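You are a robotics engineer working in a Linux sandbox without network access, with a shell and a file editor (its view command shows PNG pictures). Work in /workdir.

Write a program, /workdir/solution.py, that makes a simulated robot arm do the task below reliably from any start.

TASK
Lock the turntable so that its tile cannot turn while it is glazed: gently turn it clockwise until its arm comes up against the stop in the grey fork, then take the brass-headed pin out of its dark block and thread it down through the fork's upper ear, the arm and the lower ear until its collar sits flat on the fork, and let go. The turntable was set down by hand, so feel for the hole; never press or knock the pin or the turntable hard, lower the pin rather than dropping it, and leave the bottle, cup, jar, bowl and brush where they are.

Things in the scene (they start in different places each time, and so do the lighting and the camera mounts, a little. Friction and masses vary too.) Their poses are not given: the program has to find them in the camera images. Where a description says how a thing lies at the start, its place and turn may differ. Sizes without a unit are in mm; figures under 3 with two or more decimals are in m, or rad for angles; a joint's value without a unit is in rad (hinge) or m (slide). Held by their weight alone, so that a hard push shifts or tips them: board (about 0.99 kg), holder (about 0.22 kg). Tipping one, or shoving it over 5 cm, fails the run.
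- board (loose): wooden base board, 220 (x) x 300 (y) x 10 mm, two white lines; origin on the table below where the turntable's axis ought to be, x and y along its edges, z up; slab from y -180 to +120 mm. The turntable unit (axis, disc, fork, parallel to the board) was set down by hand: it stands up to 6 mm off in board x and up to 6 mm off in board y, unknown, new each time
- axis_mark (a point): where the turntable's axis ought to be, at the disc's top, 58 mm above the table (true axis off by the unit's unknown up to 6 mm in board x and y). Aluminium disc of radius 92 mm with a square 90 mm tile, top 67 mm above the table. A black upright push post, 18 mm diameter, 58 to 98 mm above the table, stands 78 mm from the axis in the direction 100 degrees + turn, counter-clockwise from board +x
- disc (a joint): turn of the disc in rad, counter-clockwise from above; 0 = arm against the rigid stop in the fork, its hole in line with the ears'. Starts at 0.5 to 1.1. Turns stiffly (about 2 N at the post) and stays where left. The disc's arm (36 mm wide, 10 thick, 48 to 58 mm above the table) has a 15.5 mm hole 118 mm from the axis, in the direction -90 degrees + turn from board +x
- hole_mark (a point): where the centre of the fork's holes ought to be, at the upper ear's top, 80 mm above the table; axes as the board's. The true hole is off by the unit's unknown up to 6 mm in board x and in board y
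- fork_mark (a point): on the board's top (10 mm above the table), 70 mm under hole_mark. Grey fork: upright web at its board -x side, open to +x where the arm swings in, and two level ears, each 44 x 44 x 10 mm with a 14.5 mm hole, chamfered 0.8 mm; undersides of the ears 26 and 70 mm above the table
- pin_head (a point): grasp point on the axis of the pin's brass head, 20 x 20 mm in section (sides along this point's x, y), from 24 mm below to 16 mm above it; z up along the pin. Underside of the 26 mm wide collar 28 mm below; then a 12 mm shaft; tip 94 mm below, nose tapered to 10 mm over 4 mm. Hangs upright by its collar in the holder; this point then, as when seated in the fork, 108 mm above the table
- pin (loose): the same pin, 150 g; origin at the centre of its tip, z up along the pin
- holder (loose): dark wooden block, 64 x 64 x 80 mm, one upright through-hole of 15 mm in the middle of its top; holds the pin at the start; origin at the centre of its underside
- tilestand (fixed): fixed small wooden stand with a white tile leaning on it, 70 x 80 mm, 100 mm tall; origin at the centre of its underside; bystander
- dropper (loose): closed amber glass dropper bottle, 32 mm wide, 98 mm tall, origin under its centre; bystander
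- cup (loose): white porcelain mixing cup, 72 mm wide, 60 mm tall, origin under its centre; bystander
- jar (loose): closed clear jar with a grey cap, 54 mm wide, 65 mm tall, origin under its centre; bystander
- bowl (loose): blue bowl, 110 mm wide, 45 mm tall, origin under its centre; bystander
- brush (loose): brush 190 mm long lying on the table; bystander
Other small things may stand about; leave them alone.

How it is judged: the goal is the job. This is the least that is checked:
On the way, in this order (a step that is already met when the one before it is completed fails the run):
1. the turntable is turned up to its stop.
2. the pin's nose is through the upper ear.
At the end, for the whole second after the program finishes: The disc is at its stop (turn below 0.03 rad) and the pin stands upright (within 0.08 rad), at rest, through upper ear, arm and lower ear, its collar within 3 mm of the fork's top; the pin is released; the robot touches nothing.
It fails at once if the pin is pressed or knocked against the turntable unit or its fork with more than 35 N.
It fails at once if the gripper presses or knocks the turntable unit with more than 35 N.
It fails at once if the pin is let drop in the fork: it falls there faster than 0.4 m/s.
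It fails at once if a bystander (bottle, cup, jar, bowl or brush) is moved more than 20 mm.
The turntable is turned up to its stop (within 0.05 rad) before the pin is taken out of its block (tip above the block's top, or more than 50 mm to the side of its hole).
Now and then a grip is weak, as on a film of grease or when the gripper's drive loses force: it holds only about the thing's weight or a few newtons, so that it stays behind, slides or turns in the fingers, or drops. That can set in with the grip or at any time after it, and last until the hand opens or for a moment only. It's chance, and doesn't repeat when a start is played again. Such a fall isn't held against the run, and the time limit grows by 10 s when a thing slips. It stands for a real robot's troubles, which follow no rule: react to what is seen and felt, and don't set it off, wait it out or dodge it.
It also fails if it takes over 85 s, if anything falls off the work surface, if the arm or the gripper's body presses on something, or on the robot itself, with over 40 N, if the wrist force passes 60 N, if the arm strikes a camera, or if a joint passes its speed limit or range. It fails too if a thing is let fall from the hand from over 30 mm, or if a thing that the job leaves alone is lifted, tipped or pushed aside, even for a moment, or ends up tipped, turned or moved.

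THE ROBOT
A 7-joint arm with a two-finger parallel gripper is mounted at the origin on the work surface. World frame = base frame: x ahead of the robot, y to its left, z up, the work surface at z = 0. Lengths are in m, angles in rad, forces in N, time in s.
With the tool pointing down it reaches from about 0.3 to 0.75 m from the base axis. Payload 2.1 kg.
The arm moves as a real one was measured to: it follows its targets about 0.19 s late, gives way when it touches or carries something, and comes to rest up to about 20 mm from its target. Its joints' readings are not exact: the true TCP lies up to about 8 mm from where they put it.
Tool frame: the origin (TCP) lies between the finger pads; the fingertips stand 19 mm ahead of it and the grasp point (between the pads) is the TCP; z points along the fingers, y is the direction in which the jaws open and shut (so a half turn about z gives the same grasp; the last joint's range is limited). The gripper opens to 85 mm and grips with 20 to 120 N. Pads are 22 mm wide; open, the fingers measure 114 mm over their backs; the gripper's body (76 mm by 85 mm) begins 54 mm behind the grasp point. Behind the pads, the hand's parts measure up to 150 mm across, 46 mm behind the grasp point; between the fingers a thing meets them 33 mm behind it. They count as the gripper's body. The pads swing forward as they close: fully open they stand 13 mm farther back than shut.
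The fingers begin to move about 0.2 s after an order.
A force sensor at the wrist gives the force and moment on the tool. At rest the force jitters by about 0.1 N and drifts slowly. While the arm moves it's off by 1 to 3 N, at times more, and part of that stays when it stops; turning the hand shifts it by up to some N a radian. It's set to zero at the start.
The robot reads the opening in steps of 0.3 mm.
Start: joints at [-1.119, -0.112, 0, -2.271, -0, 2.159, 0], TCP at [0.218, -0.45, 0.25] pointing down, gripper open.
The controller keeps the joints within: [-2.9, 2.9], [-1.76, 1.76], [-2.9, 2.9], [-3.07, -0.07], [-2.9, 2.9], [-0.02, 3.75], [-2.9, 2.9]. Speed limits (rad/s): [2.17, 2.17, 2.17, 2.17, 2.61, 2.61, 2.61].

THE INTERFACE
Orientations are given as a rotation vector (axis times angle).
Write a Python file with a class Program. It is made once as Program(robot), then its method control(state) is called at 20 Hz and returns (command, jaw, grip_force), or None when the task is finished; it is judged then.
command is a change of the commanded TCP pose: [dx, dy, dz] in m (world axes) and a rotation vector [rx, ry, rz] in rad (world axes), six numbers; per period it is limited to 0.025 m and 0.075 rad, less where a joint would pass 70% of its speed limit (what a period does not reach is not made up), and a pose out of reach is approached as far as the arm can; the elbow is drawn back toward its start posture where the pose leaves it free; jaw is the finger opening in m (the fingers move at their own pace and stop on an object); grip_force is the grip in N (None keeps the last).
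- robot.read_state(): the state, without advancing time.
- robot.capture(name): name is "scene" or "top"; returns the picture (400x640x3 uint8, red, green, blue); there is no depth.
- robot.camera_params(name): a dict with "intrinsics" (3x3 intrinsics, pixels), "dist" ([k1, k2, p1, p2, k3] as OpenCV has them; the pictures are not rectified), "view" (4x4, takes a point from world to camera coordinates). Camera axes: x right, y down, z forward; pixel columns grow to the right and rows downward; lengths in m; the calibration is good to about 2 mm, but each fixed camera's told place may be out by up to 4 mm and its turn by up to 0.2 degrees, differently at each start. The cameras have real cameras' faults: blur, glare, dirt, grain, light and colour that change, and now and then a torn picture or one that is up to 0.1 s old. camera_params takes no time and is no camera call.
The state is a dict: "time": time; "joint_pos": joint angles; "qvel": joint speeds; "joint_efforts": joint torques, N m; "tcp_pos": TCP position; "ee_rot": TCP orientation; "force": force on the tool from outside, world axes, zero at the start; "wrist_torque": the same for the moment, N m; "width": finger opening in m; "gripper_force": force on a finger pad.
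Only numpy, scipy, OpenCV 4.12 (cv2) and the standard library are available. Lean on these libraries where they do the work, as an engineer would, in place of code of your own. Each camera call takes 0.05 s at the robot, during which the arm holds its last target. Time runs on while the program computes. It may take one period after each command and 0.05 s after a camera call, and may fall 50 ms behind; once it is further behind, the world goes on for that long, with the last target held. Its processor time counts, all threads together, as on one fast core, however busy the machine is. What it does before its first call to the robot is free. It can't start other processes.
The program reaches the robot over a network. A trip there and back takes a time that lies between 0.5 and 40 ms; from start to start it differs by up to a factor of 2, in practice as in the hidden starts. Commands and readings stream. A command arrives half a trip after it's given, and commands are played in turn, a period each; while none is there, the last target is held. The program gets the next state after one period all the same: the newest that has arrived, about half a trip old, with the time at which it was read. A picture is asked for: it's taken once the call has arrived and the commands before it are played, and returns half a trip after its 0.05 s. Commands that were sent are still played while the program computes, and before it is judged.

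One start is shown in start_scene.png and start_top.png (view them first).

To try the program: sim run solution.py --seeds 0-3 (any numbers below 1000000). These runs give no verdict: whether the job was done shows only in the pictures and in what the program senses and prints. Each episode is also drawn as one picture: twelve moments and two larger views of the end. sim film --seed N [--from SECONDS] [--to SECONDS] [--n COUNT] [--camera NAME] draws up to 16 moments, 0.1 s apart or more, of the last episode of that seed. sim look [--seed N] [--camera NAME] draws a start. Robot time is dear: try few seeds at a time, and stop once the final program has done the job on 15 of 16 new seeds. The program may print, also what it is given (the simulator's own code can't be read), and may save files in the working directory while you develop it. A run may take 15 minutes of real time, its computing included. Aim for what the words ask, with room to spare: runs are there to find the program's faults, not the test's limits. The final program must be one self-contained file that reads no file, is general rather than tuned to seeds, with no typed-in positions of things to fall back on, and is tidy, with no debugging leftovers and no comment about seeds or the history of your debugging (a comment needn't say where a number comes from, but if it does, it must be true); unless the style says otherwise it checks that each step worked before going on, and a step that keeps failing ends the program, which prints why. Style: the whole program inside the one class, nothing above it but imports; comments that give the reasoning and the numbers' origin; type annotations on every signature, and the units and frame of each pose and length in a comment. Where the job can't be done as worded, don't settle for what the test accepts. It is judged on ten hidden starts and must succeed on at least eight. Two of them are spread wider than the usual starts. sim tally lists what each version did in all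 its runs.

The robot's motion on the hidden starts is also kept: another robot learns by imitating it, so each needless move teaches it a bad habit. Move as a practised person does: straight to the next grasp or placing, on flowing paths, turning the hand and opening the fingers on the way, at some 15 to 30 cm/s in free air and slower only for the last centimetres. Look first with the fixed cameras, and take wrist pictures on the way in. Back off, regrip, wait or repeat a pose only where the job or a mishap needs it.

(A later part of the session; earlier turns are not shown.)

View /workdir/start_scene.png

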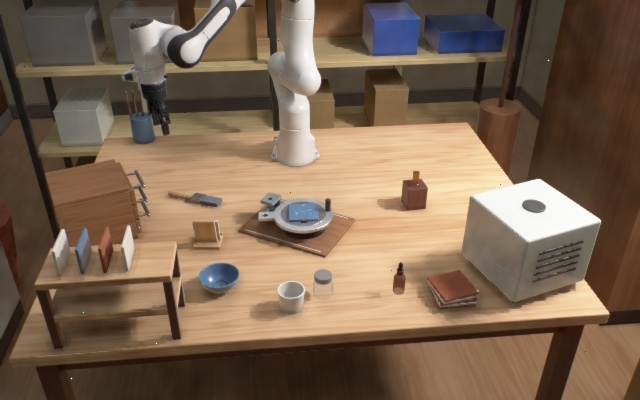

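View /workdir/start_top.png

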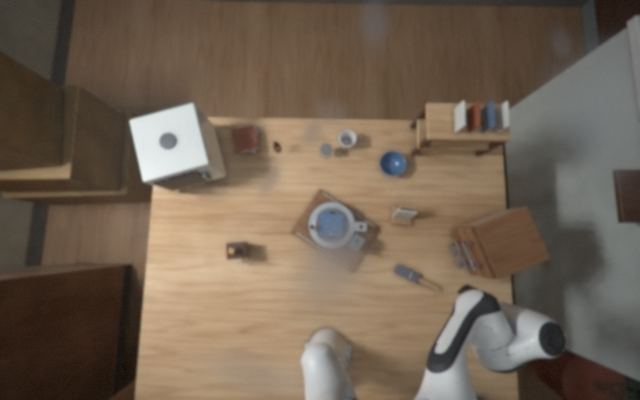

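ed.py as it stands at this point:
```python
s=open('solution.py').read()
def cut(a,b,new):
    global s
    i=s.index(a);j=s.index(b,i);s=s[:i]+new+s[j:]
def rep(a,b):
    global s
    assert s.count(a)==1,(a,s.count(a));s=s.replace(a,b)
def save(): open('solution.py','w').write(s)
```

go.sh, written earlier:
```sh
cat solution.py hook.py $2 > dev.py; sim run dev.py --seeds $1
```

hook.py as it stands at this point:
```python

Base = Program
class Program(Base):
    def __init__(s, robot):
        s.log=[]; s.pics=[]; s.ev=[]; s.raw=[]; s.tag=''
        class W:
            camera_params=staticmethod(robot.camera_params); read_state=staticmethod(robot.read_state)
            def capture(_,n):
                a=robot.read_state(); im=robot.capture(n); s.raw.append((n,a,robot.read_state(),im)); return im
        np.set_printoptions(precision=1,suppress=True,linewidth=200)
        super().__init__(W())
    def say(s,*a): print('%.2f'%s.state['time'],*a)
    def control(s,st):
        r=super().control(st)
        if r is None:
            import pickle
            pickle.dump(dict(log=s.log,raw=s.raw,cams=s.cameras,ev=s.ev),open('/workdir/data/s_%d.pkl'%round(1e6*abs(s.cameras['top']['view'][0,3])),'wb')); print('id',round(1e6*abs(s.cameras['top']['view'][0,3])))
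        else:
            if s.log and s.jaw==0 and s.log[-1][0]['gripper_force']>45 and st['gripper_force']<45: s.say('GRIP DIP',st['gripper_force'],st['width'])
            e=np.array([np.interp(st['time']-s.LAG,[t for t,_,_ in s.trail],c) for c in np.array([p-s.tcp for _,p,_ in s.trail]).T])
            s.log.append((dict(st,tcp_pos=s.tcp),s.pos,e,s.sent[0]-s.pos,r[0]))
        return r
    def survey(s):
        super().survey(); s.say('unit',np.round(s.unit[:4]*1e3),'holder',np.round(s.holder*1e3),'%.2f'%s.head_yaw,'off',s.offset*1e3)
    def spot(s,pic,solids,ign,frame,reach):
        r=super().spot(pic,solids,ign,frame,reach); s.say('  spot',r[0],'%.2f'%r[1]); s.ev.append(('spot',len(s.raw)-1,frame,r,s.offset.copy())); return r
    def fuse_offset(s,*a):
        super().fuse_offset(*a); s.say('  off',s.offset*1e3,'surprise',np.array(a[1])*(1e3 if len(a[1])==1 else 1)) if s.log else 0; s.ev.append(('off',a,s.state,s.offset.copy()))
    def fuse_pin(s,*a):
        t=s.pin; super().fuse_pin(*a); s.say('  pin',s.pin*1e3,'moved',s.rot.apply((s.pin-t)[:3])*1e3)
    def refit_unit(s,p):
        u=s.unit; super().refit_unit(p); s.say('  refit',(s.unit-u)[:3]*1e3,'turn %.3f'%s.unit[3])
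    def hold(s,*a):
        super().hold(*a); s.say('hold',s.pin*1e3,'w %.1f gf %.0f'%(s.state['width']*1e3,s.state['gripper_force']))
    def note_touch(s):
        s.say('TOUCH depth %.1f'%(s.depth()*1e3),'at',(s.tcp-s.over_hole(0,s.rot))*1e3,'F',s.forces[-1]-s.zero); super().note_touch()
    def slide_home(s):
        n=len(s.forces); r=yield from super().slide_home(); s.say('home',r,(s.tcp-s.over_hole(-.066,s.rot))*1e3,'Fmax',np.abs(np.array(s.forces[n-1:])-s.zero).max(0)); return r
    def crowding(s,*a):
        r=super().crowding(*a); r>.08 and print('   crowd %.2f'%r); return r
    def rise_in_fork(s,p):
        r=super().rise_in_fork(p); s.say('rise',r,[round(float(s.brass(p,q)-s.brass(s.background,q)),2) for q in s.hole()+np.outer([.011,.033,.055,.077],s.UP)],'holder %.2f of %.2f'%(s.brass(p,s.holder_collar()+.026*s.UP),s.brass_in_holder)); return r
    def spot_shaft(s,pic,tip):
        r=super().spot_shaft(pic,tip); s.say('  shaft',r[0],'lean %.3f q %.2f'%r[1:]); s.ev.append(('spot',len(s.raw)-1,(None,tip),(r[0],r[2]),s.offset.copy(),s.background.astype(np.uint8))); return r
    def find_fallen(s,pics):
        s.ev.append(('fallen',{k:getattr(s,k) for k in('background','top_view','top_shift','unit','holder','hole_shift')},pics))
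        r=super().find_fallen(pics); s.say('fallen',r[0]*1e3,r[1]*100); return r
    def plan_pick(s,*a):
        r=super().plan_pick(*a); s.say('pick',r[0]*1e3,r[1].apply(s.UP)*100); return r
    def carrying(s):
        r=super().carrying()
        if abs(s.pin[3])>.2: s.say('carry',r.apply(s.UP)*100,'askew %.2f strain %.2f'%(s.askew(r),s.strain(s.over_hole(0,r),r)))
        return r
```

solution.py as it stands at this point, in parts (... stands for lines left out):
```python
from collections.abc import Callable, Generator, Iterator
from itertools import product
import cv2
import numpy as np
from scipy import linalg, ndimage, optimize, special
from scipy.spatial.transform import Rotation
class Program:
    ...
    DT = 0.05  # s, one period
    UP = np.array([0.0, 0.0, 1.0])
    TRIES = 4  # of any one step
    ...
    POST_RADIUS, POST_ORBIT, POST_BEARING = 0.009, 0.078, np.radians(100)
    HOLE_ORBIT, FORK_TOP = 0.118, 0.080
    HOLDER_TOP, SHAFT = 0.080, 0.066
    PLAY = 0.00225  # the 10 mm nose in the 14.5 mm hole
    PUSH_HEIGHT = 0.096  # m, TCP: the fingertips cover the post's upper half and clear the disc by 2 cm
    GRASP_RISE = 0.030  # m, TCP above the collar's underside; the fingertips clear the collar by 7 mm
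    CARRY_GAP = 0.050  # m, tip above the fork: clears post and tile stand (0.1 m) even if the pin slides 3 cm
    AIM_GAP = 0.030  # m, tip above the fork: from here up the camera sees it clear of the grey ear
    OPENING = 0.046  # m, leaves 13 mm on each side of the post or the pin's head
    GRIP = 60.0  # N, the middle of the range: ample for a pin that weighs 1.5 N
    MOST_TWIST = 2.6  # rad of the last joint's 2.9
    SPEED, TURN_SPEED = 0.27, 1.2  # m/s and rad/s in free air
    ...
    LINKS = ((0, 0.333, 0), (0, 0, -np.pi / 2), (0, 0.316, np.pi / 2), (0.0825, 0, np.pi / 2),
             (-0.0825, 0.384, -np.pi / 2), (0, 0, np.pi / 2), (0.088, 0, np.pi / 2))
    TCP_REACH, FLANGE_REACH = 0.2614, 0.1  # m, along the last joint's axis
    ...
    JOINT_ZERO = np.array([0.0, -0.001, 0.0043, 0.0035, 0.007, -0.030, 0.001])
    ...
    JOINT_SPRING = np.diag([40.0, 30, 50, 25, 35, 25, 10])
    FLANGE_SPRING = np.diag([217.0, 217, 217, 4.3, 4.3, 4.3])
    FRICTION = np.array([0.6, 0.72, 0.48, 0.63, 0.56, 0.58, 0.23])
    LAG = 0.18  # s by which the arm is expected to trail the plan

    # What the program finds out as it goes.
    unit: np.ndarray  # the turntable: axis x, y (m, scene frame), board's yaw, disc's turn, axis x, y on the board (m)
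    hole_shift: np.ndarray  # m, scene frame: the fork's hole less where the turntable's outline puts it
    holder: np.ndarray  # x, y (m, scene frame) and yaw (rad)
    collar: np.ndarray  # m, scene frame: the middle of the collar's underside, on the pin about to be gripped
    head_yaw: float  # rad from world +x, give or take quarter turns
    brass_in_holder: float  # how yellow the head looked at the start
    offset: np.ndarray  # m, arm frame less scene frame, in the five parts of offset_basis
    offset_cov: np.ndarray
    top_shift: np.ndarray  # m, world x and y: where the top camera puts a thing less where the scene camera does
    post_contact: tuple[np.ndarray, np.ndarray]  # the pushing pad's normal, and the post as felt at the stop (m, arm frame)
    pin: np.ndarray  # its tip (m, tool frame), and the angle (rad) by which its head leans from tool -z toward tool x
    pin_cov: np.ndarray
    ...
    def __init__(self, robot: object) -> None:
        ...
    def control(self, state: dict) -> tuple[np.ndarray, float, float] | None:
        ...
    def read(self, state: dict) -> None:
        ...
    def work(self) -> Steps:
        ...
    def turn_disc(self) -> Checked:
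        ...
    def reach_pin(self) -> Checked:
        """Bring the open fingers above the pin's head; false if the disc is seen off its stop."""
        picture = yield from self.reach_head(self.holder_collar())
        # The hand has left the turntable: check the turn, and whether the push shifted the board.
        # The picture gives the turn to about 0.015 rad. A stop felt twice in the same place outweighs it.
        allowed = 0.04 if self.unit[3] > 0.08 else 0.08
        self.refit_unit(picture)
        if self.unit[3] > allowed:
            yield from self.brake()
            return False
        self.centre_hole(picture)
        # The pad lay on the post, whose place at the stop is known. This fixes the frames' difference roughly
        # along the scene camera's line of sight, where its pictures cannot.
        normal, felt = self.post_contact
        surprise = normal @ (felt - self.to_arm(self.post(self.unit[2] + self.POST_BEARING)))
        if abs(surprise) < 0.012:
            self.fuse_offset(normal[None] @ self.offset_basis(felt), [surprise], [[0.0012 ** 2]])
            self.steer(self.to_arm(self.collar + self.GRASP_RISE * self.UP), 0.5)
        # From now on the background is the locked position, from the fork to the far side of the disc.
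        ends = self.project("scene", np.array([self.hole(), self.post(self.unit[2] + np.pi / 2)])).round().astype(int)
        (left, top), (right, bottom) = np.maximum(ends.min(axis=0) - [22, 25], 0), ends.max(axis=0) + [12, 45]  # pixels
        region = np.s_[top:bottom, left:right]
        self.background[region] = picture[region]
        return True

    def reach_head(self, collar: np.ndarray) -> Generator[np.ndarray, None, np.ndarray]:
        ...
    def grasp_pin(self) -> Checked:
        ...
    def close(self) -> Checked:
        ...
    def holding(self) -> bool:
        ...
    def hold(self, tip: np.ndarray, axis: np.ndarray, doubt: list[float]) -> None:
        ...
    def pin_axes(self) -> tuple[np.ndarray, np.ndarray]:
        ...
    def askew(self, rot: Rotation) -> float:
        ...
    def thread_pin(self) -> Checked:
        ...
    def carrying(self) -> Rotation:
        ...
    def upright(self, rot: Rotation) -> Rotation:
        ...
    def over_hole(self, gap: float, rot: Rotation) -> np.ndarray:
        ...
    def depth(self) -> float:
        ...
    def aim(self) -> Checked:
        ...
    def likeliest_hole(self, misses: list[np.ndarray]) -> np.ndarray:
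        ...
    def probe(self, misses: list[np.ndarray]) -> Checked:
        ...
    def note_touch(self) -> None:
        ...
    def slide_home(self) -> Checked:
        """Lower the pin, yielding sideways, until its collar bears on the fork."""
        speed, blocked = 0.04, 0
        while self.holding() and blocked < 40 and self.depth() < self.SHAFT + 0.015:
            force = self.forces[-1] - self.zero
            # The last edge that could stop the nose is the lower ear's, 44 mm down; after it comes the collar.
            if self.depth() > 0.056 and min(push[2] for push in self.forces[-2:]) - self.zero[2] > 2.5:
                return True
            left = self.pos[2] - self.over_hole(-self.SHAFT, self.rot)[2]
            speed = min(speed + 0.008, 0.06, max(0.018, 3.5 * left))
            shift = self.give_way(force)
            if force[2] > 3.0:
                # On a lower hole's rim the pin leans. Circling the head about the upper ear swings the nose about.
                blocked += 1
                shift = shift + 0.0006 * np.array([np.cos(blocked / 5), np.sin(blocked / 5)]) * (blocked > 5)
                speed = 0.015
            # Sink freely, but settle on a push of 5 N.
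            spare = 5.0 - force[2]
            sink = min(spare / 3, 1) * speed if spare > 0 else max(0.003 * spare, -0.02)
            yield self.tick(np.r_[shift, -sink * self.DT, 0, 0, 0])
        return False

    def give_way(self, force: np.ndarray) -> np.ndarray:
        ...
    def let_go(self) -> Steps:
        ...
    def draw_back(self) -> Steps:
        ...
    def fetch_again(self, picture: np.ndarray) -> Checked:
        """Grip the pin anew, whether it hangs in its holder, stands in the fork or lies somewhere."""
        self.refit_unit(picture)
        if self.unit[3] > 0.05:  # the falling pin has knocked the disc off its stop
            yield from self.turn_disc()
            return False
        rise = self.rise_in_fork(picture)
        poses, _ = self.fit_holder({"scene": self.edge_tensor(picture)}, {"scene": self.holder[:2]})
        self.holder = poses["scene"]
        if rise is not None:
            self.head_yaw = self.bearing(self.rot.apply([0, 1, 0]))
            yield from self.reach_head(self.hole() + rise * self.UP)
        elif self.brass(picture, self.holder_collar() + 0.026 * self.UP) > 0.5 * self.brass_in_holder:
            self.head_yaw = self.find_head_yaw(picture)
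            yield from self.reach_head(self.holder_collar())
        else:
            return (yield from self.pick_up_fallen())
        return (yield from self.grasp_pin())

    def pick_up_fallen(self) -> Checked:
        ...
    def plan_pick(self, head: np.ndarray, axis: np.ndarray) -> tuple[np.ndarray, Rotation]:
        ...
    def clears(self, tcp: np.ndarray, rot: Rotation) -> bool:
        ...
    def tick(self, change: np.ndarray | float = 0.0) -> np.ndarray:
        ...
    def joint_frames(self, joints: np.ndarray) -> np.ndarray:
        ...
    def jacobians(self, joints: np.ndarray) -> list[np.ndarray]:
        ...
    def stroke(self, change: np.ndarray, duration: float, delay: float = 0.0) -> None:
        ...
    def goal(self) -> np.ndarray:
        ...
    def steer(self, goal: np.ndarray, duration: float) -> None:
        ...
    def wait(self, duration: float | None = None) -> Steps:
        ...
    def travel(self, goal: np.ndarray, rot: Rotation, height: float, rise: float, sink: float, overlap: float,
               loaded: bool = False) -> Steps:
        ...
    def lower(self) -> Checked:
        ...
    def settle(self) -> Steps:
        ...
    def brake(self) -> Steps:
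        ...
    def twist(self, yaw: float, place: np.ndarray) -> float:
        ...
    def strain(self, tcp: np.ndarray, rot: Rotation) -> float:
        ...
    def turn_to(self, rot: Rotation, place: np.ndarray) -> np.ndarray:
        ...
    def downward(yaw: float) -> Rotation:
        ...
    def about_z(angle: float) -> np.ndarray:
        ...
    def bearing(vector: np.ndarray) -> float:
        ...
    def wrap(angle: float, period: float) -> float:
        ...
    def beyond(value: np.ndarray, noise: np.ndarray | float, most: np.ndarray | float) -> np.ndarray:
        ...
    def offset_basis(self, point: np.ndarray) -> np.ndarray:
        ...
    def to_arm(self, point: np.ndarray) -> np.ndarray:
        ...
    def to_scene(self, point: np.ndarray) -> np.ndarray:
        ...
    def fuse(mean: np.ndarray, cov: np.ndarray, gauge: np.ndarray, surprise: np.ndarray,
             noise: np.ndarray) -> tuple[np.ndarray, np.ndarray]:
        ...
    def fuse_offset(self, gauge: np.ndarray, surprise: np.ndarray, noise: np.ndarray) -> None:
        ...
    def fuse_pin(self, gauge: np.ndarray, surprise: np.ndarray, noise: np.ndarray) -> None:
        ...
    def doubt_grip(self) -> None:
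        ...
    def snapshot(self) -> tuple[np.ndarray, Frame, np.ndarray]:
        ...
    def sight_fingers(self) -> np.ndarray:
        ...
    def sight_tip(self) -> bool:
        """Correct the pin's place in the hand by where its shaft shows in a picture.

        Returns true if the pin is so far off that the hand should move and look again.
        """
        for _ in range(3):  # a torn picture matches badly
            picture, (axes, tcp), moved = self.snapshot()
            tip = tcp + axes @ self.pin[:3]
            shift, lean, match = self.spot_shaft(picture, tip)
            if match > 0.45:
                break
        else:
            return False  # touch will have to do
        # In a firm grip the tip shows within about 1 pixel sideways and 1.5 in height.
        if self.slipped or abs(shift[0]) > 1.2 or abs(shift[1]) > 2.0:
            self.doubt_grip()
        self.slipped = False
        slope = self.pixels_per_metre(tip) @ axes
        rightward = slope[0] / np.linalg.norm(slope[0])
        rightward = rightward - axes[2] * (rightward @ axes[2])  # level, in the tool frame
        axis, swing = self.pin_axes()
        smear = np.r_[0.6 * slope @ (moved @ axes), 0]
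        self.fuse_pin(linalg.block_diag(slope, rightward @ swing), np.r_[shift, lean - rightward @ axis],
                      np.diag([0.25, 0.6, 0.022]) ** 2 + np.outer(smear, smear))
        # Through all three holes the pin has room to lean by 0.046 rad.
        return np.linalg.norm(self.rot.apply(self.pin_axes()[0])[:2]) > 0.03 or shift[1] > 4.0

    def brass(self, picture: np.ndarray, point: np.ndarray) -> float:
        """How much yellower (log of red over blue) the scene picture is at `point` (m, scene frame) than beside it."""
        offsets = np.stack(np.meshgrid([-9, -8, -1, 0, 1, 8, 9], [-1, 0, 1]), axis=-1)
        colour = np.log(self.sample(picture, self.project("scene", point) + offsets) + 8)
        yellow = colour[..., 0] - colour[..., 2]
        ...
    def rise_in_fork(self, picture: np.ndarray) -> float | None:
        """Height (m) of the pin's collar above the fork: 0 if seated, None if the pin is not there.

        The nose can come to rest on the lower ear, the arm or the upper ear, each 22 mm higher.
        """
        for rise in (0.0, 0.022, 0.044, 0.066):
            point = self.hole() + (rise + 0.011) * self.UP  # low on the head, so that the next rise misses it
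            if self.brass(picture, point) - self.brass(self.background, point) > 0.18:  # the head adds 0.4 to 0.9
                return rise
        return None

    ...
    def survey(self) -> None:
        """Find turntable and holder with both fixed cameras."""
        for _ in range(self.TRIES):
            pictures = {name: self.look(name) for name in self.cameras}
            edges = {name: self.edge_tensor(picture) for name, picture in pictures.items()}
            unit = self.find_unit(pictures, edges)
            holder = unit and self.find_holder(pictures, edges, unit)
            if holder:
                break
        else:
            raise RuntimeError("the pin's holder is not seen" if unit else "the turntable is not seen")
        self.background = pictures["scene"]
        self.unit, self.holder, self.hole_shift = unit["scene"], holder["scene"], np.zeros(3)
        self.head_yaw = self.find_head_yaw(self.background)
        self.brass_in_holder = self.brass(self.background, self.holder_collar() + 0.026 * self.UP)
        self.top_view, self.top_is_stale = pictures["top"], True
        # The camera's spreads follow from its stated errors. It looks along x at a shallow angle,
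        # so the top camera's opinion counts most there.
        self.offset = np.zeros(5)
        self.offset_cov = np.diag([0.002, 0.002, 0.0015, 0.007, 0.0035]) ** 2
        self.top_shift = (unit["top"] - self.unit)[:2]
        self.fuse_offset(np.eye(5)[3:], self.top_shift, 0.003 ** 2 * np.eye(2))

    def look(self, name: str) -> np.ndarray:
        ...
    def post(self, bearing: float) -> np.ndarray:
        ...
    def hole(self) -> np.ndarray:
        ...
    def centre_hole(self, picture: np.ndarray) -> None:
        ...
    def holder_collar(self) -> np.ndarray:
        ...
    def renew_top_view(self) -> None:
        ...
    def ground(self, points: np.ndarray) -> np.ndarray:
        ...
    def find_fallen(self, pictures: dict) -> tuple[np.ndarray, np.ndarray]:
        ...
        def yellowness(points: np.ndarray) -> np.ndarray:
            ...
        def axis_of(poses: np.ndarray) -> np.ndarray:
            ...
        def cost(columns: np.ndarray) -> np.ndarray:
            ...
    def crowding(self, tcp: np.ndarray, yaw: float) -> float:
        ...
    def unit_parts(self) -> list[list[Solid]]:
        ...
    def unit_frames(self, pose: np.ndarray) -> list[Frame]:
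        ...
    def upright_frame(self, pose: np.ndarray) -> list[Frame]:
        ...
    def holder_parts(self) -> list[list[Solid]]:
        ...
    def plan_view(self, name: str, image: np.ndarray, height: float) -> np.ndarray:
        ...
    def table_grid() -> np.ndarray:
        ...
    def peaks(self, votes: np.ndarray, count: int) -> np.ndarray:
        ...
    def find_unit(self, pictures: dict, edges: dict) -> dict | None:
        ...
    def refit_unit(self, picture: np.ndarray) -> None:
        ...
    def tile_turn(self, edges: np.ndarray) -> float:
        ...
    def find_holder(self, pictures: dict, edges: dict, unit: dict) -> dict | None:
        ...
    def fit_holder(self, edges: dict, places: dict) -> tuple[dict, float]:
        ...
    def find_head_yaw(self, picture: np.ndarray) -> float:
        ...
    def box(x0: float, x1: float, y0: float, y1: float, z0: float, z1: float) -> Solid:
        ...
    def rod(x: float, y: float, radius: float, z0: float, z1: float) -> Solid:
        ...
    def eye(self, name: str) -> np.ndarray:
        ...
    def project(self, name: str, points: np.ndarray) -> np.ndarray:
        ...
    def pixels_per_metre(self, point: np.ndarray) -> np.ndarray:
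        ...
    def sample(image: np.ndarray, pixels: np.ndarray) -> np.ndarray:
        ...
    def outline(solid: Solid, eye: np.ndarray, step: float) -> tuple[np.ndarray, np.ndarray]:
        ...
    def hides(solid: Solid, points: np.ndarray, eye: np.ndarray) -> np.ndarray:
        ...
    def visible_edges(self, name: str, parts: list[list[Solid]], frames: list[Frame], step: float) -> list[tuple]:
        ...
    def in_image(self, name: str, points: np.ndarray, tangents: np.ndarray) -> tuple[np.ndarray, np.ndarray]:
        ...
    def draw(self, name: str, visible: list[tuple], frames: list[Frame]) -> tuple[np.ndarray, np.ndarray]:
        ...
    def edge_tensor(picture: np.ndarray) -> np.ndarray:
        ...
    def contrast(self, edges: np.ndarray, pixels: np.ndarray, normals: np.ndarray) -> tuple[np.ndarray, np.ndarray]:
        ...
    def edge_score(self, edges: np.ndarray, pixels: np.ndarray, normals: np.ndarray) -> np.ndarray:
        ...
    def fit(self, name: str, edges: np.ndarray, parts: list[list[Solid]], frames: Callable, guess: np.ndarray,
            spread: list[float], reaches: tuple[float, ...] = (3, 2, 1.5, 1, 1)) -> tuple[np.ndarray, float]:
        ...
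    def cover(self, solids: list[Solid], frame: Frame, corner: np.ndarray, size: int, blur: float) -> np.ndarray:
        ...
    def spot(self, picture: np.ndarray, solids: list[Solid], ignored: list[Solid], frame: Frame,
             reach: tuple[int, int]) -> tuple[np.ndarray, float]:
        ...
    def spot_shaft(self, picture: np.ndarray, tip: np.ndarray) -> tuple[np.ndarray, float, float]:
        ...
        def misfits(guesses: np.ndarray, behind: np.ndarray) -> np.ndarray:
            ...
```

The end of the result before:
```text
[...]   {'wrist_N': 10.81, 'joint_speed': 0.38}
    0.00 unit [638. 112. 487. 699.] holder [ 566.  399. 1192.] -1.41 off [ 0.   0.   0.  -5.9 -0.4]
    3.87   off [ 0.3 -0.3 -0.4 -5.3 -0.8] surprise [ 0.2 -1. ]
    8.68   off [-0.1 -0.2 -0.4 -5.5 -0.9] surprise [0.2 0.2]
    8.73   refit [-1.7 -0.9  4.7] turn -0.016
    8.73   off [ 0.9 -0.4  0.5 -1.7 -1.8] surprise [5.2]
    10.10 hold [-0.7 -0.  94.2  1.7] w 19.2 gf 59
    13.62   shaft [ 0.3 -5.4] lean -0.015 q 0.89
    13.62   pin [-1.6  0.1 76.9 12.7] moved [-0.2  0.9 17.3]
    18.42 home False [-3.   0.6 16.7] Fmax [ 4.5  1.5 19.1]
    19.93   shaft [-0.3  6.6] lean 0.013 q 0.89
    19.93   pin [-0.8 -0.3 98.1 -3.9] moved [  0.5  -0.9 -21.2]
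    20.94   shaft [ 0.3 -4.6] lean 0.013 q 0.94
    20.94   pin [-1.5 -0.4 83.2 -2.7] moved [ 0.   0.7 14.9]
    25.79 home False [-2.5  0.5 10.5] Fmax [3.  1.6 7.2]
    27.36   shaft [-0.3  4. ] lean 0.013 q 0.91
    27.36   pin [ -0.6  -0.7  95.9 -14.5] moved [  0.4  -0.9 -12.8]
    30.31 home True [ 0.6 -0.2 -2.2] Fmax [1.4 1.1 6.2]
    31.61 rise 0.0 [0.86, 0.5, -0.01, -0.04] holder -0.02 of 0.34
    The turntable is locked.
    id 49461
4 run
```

```bash
cd /workdir && cat > t23.py <<'EOF'
import pickle,numpy as np,sys,cv2
from solution import Program
o=[]
for id in sys.argv[1:]:
  d=pickle.load(open(f'data/s_{id}.pkl','rb')); p=Program.__new__(Program); p.cameras=d['cams']
  for e in d['ev']:
    if e[0]=='spot' and e[2][0] is None:
        im=d['raw'][e[1]][3]; q=p.project('scene',e[2][1]); c=np.round(q).astype(int)-[20,30]
        t=[cv2.resize(x[c[1]:c[1]+55,c[0]:c[0]+40],None,fx=7,fy=7,interpolation=cv2.INTER_CUBIC) for x in (im,e[5])]
        for pt,col in ((q,(0,255,0)),(q+e[3][0],(255,0,0))): cv2.circle(t[0],tuple(np.round((pt-c+.5)*7).astype(int).tolist()),2,col,-1)
        o.append(np.vstack(t))
cv2.imwrite('pics/z.png',np.hstack(o)[...,::-1])
EOF
python3 t23.py 49461
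```

View /workdir/pics/z.png

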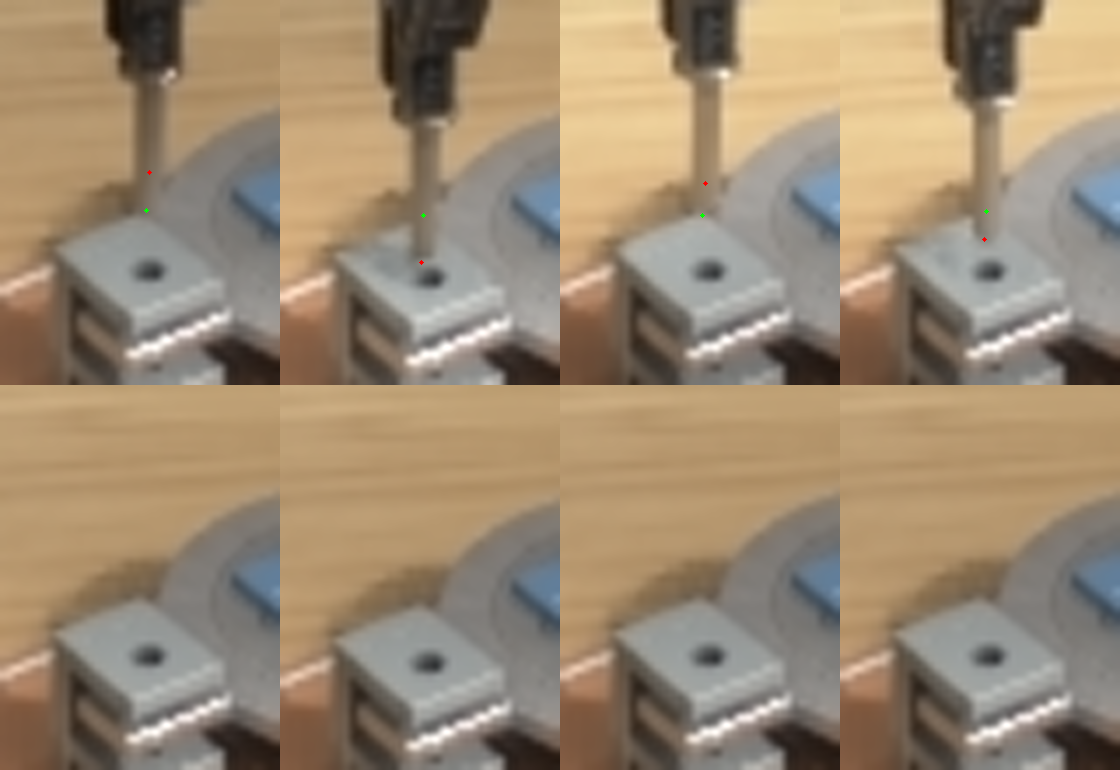

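```bash
cd /workdir && cat > e.py <<'EOF'
from ed import *
cut("        # In a firm grip the tip shows","        # Through all three holes","""        slope = self.pixels_per_metre(tip) @ axes
        axis, swing = self.pin_axes()
        # The tip can vanish before a shadow, and then looks too high. It hangs 96 mm below the TCP, and
        # the collar would meet the fingertips if it slid up by 7 mm, so a shorter pin is not believed.
        tip_seen = shift[1] / -(slope[1] @ axis) - self.pin[:3] @ axis > 0.088
        # In a firm grip the tip shows within about 1 pixel sideways and 1.5 in height.
        if self.slipped or abs(shift[0]) > 1.2 or (tip_seen and abs(shift[1]) > 2.0):
            self.doubt_grip()
        self.slipped = False
        rightward = slope[0] / np.linalg.norm(slope[0])
        rightward = rightward - axes[2] * (rightward @ axes[2])  # level, in the tool frame
        smear = np.r_[0.6 * slope @ (moved @ axes), 0]
        self.fuse_pin(linalg.block_diag(slope, rightward @ swing), np.r_[shift, lean - rightward @ axis],
                      np.diag([0.25, 0.6 if tip_seen else 50.0, 0.022]) ** 2 + np.outer(smear, smear))
""")
rep("It hangs 96 mm below","It hangs about 95 mm below")
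rep("""        while self.holding() and blocked < 40 and self.depth() < self.SHAFT + 0.015:
""","""        lowest = self.to_arm(self.hole())[2] + 0.018  # m, TCP: there the fingertips would touch the fork
        while self.holding() and blocked < 40 and self.tcp[2] > lowest:
""")
rep("""        # The pad lay on the post, whose place at the stop is known. This fixes the frames' difference roughly
        # along the scene camera's line of sight, where its pictures cannot.""","""        # The pad lay on the post, whose place at the stop is known. This fixes the frames' difference
        # roughly along the scene camera's line of sight, where its pictures cannot.""")
save()
EOF
python3 e.py; sed -n '/def sight_tip/,/def brass/p' solution.py; bash go.sh 30-35 | grep -v "spot \|off \["
```

```text
    def sight_tip(self) -> bool:
        """Correct the pin's place in the hand by where its shaft shows in a picture.

        Returns true if the pin is so far off that the hand should move and look again.
        """
        for _ in range(3):  # a torn picture matches badly
            picture, (axes, tcp), moved = self.snapshot()
            tip = tcp + axes @ self.pin[:3]
            shift, lean, match = self.spot_shaft(picture, tip)
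            if match > 0.45:
                break
        else:
            return False  # touch will have to do
        slope = self.pixels_per_metre(tip) @ axes
        axis, swing = self.pin_axes()
        # The tip can vanish before a shadow, and then looks too high. It hangs about 95 mm below the TCP, and
        # the collar would meet the fingertips if it slid up by 7 mm, so a shorter pin is not believed.
        tip_seen = shift[1] / -(slope[1] @ axis) - self.pin[:3] @ axis > 0.088
        # In a firm grip the tip shows within about 1 pixel sideways and 1.5 in height.
        if self.slipped or abs(shift[0]) > 1.2 or (tip_seen and abs(shift[1]) > 2.0):
            self.doubt_grip()
        self.slipped = False
        rightward = slope[0] / np.linalg.norm(slope[0])
        rightward = rightward - axes[2] * (rightward @ axes[2])  # level, in the tool frame
        smear = np.r_[0.6 * slope @ (moved @ axes), 0]
        self.fuse_pin(linalg.block_diag(slope, rightward @ swing), np.r_[shift, lean - rightward @ axis],
                      np.diag([0.25, 0.6 if tip_seen else 50.0, 0.022]) ** 2 + np.outer(smear, smear))
        # Through all three holes the pin has room to lean by 0.046 rad.
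        return np.linalg.norm(self.rot.apply(self.pin_axes()[0])[:2]) > 0.03 or shift[1] > 4.0

    def brass(self, picture: np.ndarray, point: np.ndarray) -> float:
seed 30: ran (19.64 s, 0.25 s of it while the program computed)
  {'wrist_N': 7.01, 'joint_speed': 0.38}
    8.71   refit [-1.7 -0.9  3.1] turn -0.014
    10.07 hold [-0.7 -0.  94.2  1.7] w 19.2 gf 59
    13.59   shaft [ 0.5 -2.4] lean -0.027 q 0.92
    13.59   pin [-1.6 -0.3 94.2  4.7] moved [0.1 0.9 0. ]
    16.79 home True [ 0.   0.3 -0.5] Fmax [1.4 0.9 6.4]
    18.09 rise 0.0 [0.88, 0.54, -0.01, -0.03] holder -0.02 of 0.34
    The turntable is locked.
    id 49461
seed 31: ran (19.33 s, 0.27 s of it while the program computed)
  {'wrist_N': 7.53, 'joint_speed': 0.35}
    8.07   refit [ -0.1  -0.  -10.8] turn 0.010
    9.44 hold [-1.3 -0.  94.   6.2] w 19.2 gf 60
    13.17   shaft [-1.   0.4] lean 0.013 q 0.87
    13.17   pin [ 0.3  0.7 94.1  4.6] moved [ 0.2 -1.7 -0.1]
    16.52 home True [ 0.6 -0.1 -0.2] Fmax [0.9 0.7 4. ]
    17.82 rise 0.0 [0.66, 0.3, 0.04, -0.01] holder -0.05 of 0.52
    The turntable is locked.
    id 12279
seed 32: ran (20.09 s, 0.23 s of it while the program computed)
  {'wrist_N': 6.02, 'joint_speed': 0.39}
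    9.70   refit [-0.6  0.  -0. ] turn -0.009
    11.07 hold [ 0.3  0.  94.5 -0.6] w 19.2 gf 59
    14.13   shaft [0.  0.2] lean -0.012 q 0.97
    14.13   pin [ 0.4 -0.1 94.6  0.4] moved [ 0.1 -0.  -0.1]
    17.28 home True [ 0.5 -0.9  0.5] Fmax [1.1 0.9 3.5]
    18.58 rise 0.0 [0.76, 0.38, 0.02, -0.02] holder -0.03 of 0.72
    The turntable is locked.
    id 51387
seed 33: ran (19.42 s, 0.18 s of it while the program computed)
  {'wrist_N': 6.91, 'joint_speed': 0.43}
    9.33   refit [-0.5  0.1 -2. ] turn 0.001
    10.70 hold [-0.2 -0.  94.  -1. ] w 19.5 gf 59
    13.47   shaft [ 0.3 -0.2] lean -0.015 q 0.98
    13.47   pin [-0.9  0.1 93.9  1.2] moved [-0.   0.7  0.1]
    16.62 home True [ 0.9 -0.3 -0.8] Fmax [1.  1.  4.2]
    17.92 rise 0.0 [0.8, 0.53, -0.0, 0.13] holder -0.02 of 0.55
    The turntable is locked.
    id 39228
seed 34: ran (20.49 s, 0.2 s of it while the program computed)
  {'wrist_N': 6.72, 'joint_speed': 0.48}
    9.91   refit [-1.   0.  -0.5] turn -0.002
    11.22 hold [ 1.  -0.  93.9 -4.5] w 23.4 gf 59
    14.53   shaft [ 0.5 -0.4] lean 0.000 q 0.97
    14.53   pin [ 0.1  0.6 93.8 -3.9] moved [-0.1  1.1  0.2]
    17.73 home True [ 1.3 -0.  -1.2] Fmax [1.8 0.8 6.5]
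    18.98 rise 0.0 [0.8, 0.48, -0.01, -0.05] holder -0.04 of 0.63
    The turntable is locked.
    id 24729
seed 35: ran (19.12 s, 0.18 s of it while the program computed)
  {'wrist_N': 6.09, 'joint_speed': 0.43}
    8.07   refit [-0.8  0.1 -0.1] turn -0.004
    9.44 hold [-1.6  0.  93.9  6.1] w 19.2 gf 59
    13.11   shaft [-0.8 -0.2] lean 0.025 q 0.95
    13.11   pin [-0.2 -0.2 93.8  3.3] moved [-0.2 -1.4  0.1]
    16.31 home True [ 0.8 -0.2 -0.9] Fmax [2.1 0.9 7.4]
    17.61 rise 0.0 [0.79, 0.47, -0.0, -0.07] holder -0.03 of 0.39
    The turntable is locked.
    id 53267
6 run
```

```bash
cd /workdir && cat > t24.py <<'EOF'
import pickle,numpy as np,sys,cv2,glob
from solution import Program
np.set_printoptions(precision=2,suppress=True,linewidth=200)
o=[]
for f in sorted(glob.glob('data/s_*.pkl')):
    d=pickle.load(open(f,'rb'))
    class R:
        def __init__(s): s.i=0
        def camera_params(s,n): return d['cams'][n]
        def read_state(s): return d['raw'][0][1]
        def capture(s,n):
            r=d['raw'][s.i]; s.i+=1; assert r[0]==n; return r[3]
    try: p=Program(R()); p.survey()
    except Exception as e: continue
    last=[r[3] for r in d['raw'] if r[0]=='scene'][-1].astype(np.float32)
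    pt=p.holder_collar()+.026*p.UP
    def tint(pic):
        offsets = np.stack(np.meshgrid([-9, -8, -1, 0, 1, 8, 9], [-1, 0, 1]), axis=-1)
        c = np.log(p.sample(pic, p.project("scene", pt) + offsets) + 8)
        return np.median(c[:,2:5],axis=(0,1))-np.median(c[:,[0,1,5,6]],axis=(0,1))
    a,b,c=tint(p.background),tint(d['raw'][6][3].astype(np.float32)),tint(last)
    w=[l[0]['width'] for l in d['log'] if l[0]['gripper_force']>45]
    print(f[7:12],a,'same %.2f gone %.2f'%(np.linalg.norm(b-a)/np.linalg.norm(a),np.linalg.norm(c-a)/np.linalg.norm(a)),np.array(w[3::25])*1e3)
    if '68766' in f:
        c=np.round(p.project('scene',pt)).astype(int)-30
        cv2.imwrite('pics/z.png',cv2.resize(np.hstack([x[c[1]:c[1]+60,c[0]:c[0]+60] for x in (p.background,last)]).astype(np.uint8),None,fx=6,fy=6)[...,::-1])
EOF
python3 t24.py
```

View /workdir/pics/z.png

```text
12279 [-0.39 -0.64 -0.93] same 0.02 gone 0.95 [19.24 19.24 19.24 19.24 19.24 19.24]
12544 [-0.36 -0.6  -0.98] same 0.01 gone 0.96 [19.24 19.24 18.46 18.46 18.46 18.46 18.46 18.46 18.46 18.46 18.46 18.46 18.46 18.46 18.46]
20141 [-0.21 -0.45 -0.98] same 0.18 gone 1.11 [19.24 19.24 18.72 18.72 18.72 18.72 18.72 18.72 18.72]
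21148 [ 0.28  0.18 -0.22] same 0.56 gone 0.98 [19.24 19.24 18.98 18.98 18.98 18.98 18.98 18.98 18.98]
24729 [ 0.13 -0.07 -0.5 ] same 0.34 gone 1.63 [23.4 23.4 23.4 23.4 23.4 23.4]
26380 [-0.52 -0.8  -1.33] same 0.02 gone 1.00 [23.14 22.36 22.36 22.36 22.36 22.36]
28341 [-0.37 -0.57 -1.01] same 0.30 gone 1.10 [19.24 19.24 19.24 19.24 19.24]
28514 [-0.26 -0.44 -0.66] same 0.02 gone 1.02 [19.24 19.24 19.24 19.24 19.24 19.24 19.24 19.24 19.24 19.24 19.24 19.24 19.24]
33076 [-0.22 -0.47 -0.76] same 0.07 gone 0.92 [19.24 19.24 19.24 19.24 19.24 19.24]
34435 [-0.35 -0.48 -0.55] same 0.54 gone 1.06 [19.5  19.5  18.72 18.72 18.72 18.72 18.72 18.72 18.72 18.72]
35843 [-0.6  -0.85 -1.27] same 0.00 gone 1.00 [19.24 19.24 19.24 19.24 19.24 19.24]
37614 [-0.05 -0.27 -0.79] same 0.07 gone 0.99 [21.06 21.06 21.06 21.06 21.06 21.06]
39228 [-0.46 -0.64 -1.  ] same 0.25 gone 0.99 [19.5 19.5 19.5 19.5 19.5]
40665 [-0.47 -0.61 -0.8 ] same 0.04 gone 1.00 [19.24 19.24 19.24 19.24 19.24 19.24]
45706 [-0.32 -0.84 -1.28] same 0.02 gone 1.00 [19.24 19.24 32.5  20.28 20.28 20.28 20.28 20.28 20.28 20.28 20.28 20.28 20.28 20.28 20.28 20.28 20.28 20.28 20.28 20.28 20.28 20.28 20.28]
48664 [-0.49 -0.73 -0.97] same 0.00 gone 1.00 [19.24 19.24 19.24 19.24 19.24 19.24]
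49191 [-0.28 -0.49 -0.95] same 0.08 gone 1.03 [19.24 19.24 19.24 19.24 19.24]
49418 [-0.2  -0.55 -0.98] same 0.03 gone 1.00 [19.24 19.24 19.24 19.24 19.24 19.24 19.24]
49461 [-0.69 -0.81 -1.01] same 0.07 gone 1.01 [19.24 19.24 19.24 19.24 19.24 19.24]
49914 [-0.29 -0.4  -0.63] same 0.10 gone 1.03 [19.24 19.24 19.24 19.24 19.24]
50857 [-0.38 -0.59 -1.04] same 0.04 gone 0.95 [19.76 19.76]
51387 [-0.52 -0.75 -1.24] same 0.10 gone 1.00 [19.24 19.24 19.24 19.24 19.24 19.24]
53267 [-0.4  -0.59 -0.79] same 0.01 gone 0.96 [19.24 19.24 19.24 19.24 19.24 19.24]
53434 [-0.2  -0.32 -0.47] same 0.07 gone 1.14 [20.28 20.28 18.46 18.46 18.46 18.46 18.46 18.46 18.46 18.46]
56161 [-0.43 -0.62 -0.96] same 0.02 gone 0.99 [19.24 19.24]
56867 [-0.21 -0.59 -1.18] same 0.02 gone 0.87 [19.24 19.24 19.24 19.24 19.24 19.24 19.24]
68766 [-0.24 -0.29 -0.24] same 0.05 gone 0.98 [19.24 19.24 19.24 19.24 19.24 19.24]
9560. [-0.35 -0.67 -1.15] same 0.01 gone 1.02 [19.24 19.24 19.24 19.24 19.24 19.24]
```

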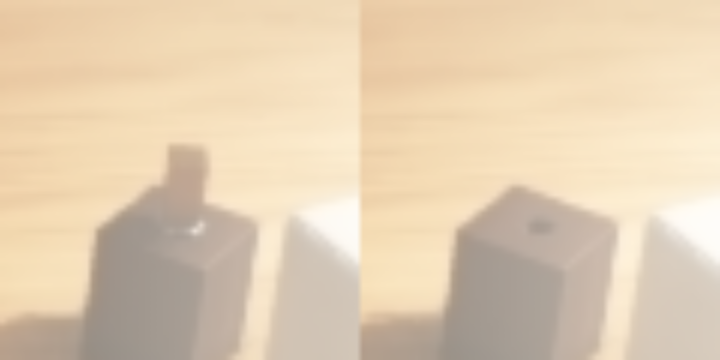

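```bash
cd /workdir && cat > e.py <<'EOF'
from ed import *
cut("    def brass(self","    def rise_in_fork",'''    def tint(self, picture: np.ndarray, point: np.ndarray) -> np.ndarray:
        """Log of red, green and blue in the scene picture at `point` (m, scene frame), less that beside it."""
        offsets = np.stack(np.meshgrid([-9, -8, -1, 0, 1, 8, 9], [-1, 0, 1]), axis=-1)  # pixels; the head is 8 wide
        colour = np.log(self.sample(picture, self.project("scene", point) + offsets) + 8)
        return np.median(colour[:, 2:5], axis=(0, 1)) - np.median(colour[:, [0, 1, 5, 6]], axis=(0, 1))

    def in_holder(self, picture: np.ndarray) -> bool:
        """Whether the head still stands out above the holder as it did at the start."""
        change = self.tint(picture, self.holder_collar() + 0.026 * self.UP) - self.head_tint
        return np.linalg.norm(change) < 0.7 * np.linalg.norm(self.head_tint)

''')
rep("elif self.brass(picture, self.holder_collar() + 0.026 * self.UP) > 0.5 * self.brass_in_holder:","elif self.in_holder(picture):")
rep("self.brass_in_holder = self.brass(","self.head_tint = self.tint(")
rep("    brass_in_holder: float  # how yellow the head looked at the start","    head_tint: np.ndarray  # how the head stood out in the holder at the start")
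rep("""            if self.brass(picture, point) - self.brass(self.background, point) > 0.18:  # the head adds 0.4 to 0.9
""","""            red, _, blue = self.tint(picture, point) - self.tint(self.background, point)
            if red - blue > 0.18:  # yellower; the head adds 0.4 to 0.9
""")
save()
EOF
python3 e.py; python3 - <<'EOF'
s=open('hook.py').read()
i=s.index("        r=super().rise_in_fork");j=s.index("\n",i)
s=s[:i]+"        r=super().rise_in_fork(p); q=s.hole()+.011*s.UP; s.say('rise',r,100*(s.tint(p,q)-s.tint(s.background,q)),'holder',s.in_holder(p)); return r"+s[j:]
open('hook.py','w').write(s)
EOF
cat > t25.py <<'EOF'
import pickle,numpy as np,sys,cv2,glob
from solution import Program
np.set_printoptions(precision=2,suppress=True,linewidth=200)
for f in sorted(glob.glob('data/s_*.pkl')):
    d=pickle.load(open(f,'rb'))
    class R:
        def __init__(s): s.i=0
        def camera_params(s,n): return d['cams'][n]
        def read_state(s): return d['raw'][0][1]
        def capture(s,n):
            r=d['raw'][s.i]; s.i+=1; assert r[0]==n; return r[3]
    try: p=Program(R()); p.survey()
    except Exception as e: continue
    S=[r[3].astype(np.float32) for r in d['raw'] if r[0]=='scene']
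    q=p.hole()+.011*p.UP; t=p.tint(S[-1],q)-p.tint(S[4],q); u=p.tint(S[5],q)-p.tint(S[4],q)
    print(f[7:12],t,'%.2f'%(t[0]-t[2]),'| empty %.2f'%(u[0]-u[2]),p.in_holder(S[3]),p.in_holder(S[-1]))
EOF
python3 t25.py
```

```text
12279 [-0.22 -0.46 -0.83] 0.61 | empty -0.01 True False
12544 [-0.11 -0.38 -0.83] 0.72 | empty 0.03 True False
20141 [-0.16 -0.49 -1.01] 0.85 | empty 0.10 True False
21148 [-0.07 -0.4  -0.96] 0.89 | empty -0.01 True False
24729 [ 0.08 -0.23 -0.76] 0.84 | empty 0.00 True False
26380 [-0.25 -0.51 -1.02] 0.76 | empty 0.02 True False
28341 [-0.1  -0.45 -1.05] 0.95 | empty 0.01 True False
28514 [ 0.25 -0.02 -0.49] 0.74 | empty 0.04 True False
33076 [-0.12 -0.38 -0.8 ] 0.69 | empty 0.01 True False
34435 [-0.08 -0.31 -0.53] 0.45 | empty 0.03 True False
35843 [ 0.   -0.3  -0.82] 0.82 | empty -0.01 True False
37614 [ 0.17  0.02 -0.51] 0.68 | empty 0.02 True False
39228 [-0.24 -0.57 -1.06] 0.82 | empty 0.00 True False
40665 [ 0.03 -0.22 -0.66] 0.68 | empty -0.02 True False
45706 [ 0.05 -0.21 -0.68] 0.73 | empty -0.02 True False
48664 [-0.22 -0.56 -0.99] 0.78 | empty -0.01 True False
49191 [ 0.04 -0.25 -0.85] 0.88 | empty 0.01 True False
49418 [-0.13 -0.44 -0.91] 0.78 | empty 0.02 True False
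49461 [ 0.1  -0.19 -0.78] 0.89 | empty -0.02 True False
49914 [ 0.02 -0.15 -0.48] 0.50 | empty -0.01 True False
50857 [0.2  0.1  0.15] 0.06 | empty 0.06 True False
51387 [-0.18 -0.45 -0.92] 0.74 | empty -0.01 True False
53267 [-0.31 -0.63 -1.14] 0.83 | empty 0.00 True False
53434 [ 0.02 -0.29 -0.81] 0.83 | empty -0.05 True False
56161 [-0.18 -0.16 -0.14] -0.03 | empty -0.04 True False
56867 [-0.15 -0.38 -0.82] 0.67 | empty -0.00 True False
68766 [-0.06 -0.25 -0.43] 0.36 | empty -0.04 True False
9560. [-0.05 -0.37 -0.95] 0.90 | empty -0.03 True False
```

```bash
cd /workdir && sed -i 's/the head adds 0.4 to 0.9/the head adds 0.35 to 0.95/' solution.py && cat > t26.py <<'EOF'
import pickle,numpy as np,sys,cv2,glob
n=0;bad=[]
for f in sorted(glob.glob('data/s_*.pkl')):
    d=pickle.load(open(f,'rb'))
    if 'raw' not in d: continue
    for nm in ('scene','top'):
        S=[r[3].astype(np.float32) for r in d['raw'] if r[0]==nm]
        if len(S)<3: continue
        m=np.median(S[:3],0)
        for k,x in enumerate(S if nm=='scene' else S[:3]):
            n+=1
            g=np.log(x.mean(2)+8)-np.log(m.mean(2)+8); g-=cv2.blur(g,(31,31))
            e=np.abs(np.c_[g[:,:120],g[:,520:]]).mean(1); e=np.convolve(e,np.ones(9)/9,'same')
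            if e.max()>.04: bad.append((f,nm,k,round(float(e.max()),3),np.flatnonzero(e>.03)[[0,-1]].tolist())); last=x
print(n,len(bad)); [print(b) for b in bad[:30]]
if bad: cv2.imwrite('pics/z.png',last.astype(np.uint8)[...,::-1])
EOF
python3 t26.py
```

```text
405 125
('data/s_12279.pkl', 'top', 0, 0.058, [317, 399])
('data/s_12279.pkl', 'top', 1, 0.057, [4, 399])
('data/s_12279.pkl', 'top', 2, 0.05, [350, 397])
('data/s_12544.pkl', 'top', 1, 0.04, [351, 396])
('data/s_20141.pkl', 'scene', 3, 0.048, [75, 86])
('data/s_20141.pkl', 'scene', 4, 0.045, [76, 86])
('data/s_20141.pkl', 'scene', 5, 0.045, [76, 86])
('data/s_20141.pkl', 'scene', 6, 0.044, [76, 86])
('data/s_20141.pkl', 'scene', 7, 0.044, [76, 86])
('data/s_20141.pkl', 'scene', 10, 0.041, [77, 85])
('data/s_20141.pkl', 'scene', 11, 0.045, [76, 86])
('data/s_20141.pkl', 'scene', 12, 0.045, [76, 86])
('data/s_20141.pkl', 'scene', 13, 0.044, [77, 86])
('data/s_20141.pkl', 'scene', 14, 0.043, [77, 86])
('data/s_20141.pkl', 'scene', 15, 0.043, [77, 86])
('data/s_20141.pkl', 'top', 0, 0.063, [53, 390])
('data/s_20141.pkl', 'top', 1, 0.064, [1, 399])
('data/s_20141.pkl', 'top', 2, 0.074, [54, 399])
('data/s_21148.pkl', 'top', 0, 0.081, [2, 399])
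('data/s_21148.pkl', 'top', 1, 0.079, [2, 399])
('data/s_21148.pkl', 'top', 2, 0.07, [2, 399])
('data/s_24729.pkl', 'scene', 0, 0.09, [1, 399])
('data/s_24729.pkl', 'scene', 1, 0.084, [1, 399])
('data/s_24729.pkl', 'scene', 2, 0.076, [2, 399])
('data/s_24729.pkl', 'scene', 3, 0.123, [0, 399])
('data/s_24729.pkl', 'scene', 4, 0.135, [0, 399])
('data/s_24729.pkl', 'scene', 5, 0.123, [0, 399])
('data/s_24729.pkl', 'scene', 6, 0.127, [0, 399])
('data/s_24729.pkl', 'scene', 7, 0.117, [0, 399])
('data/s_24729.pkl', 'scene', 8, 0.123, [0, 399])
```

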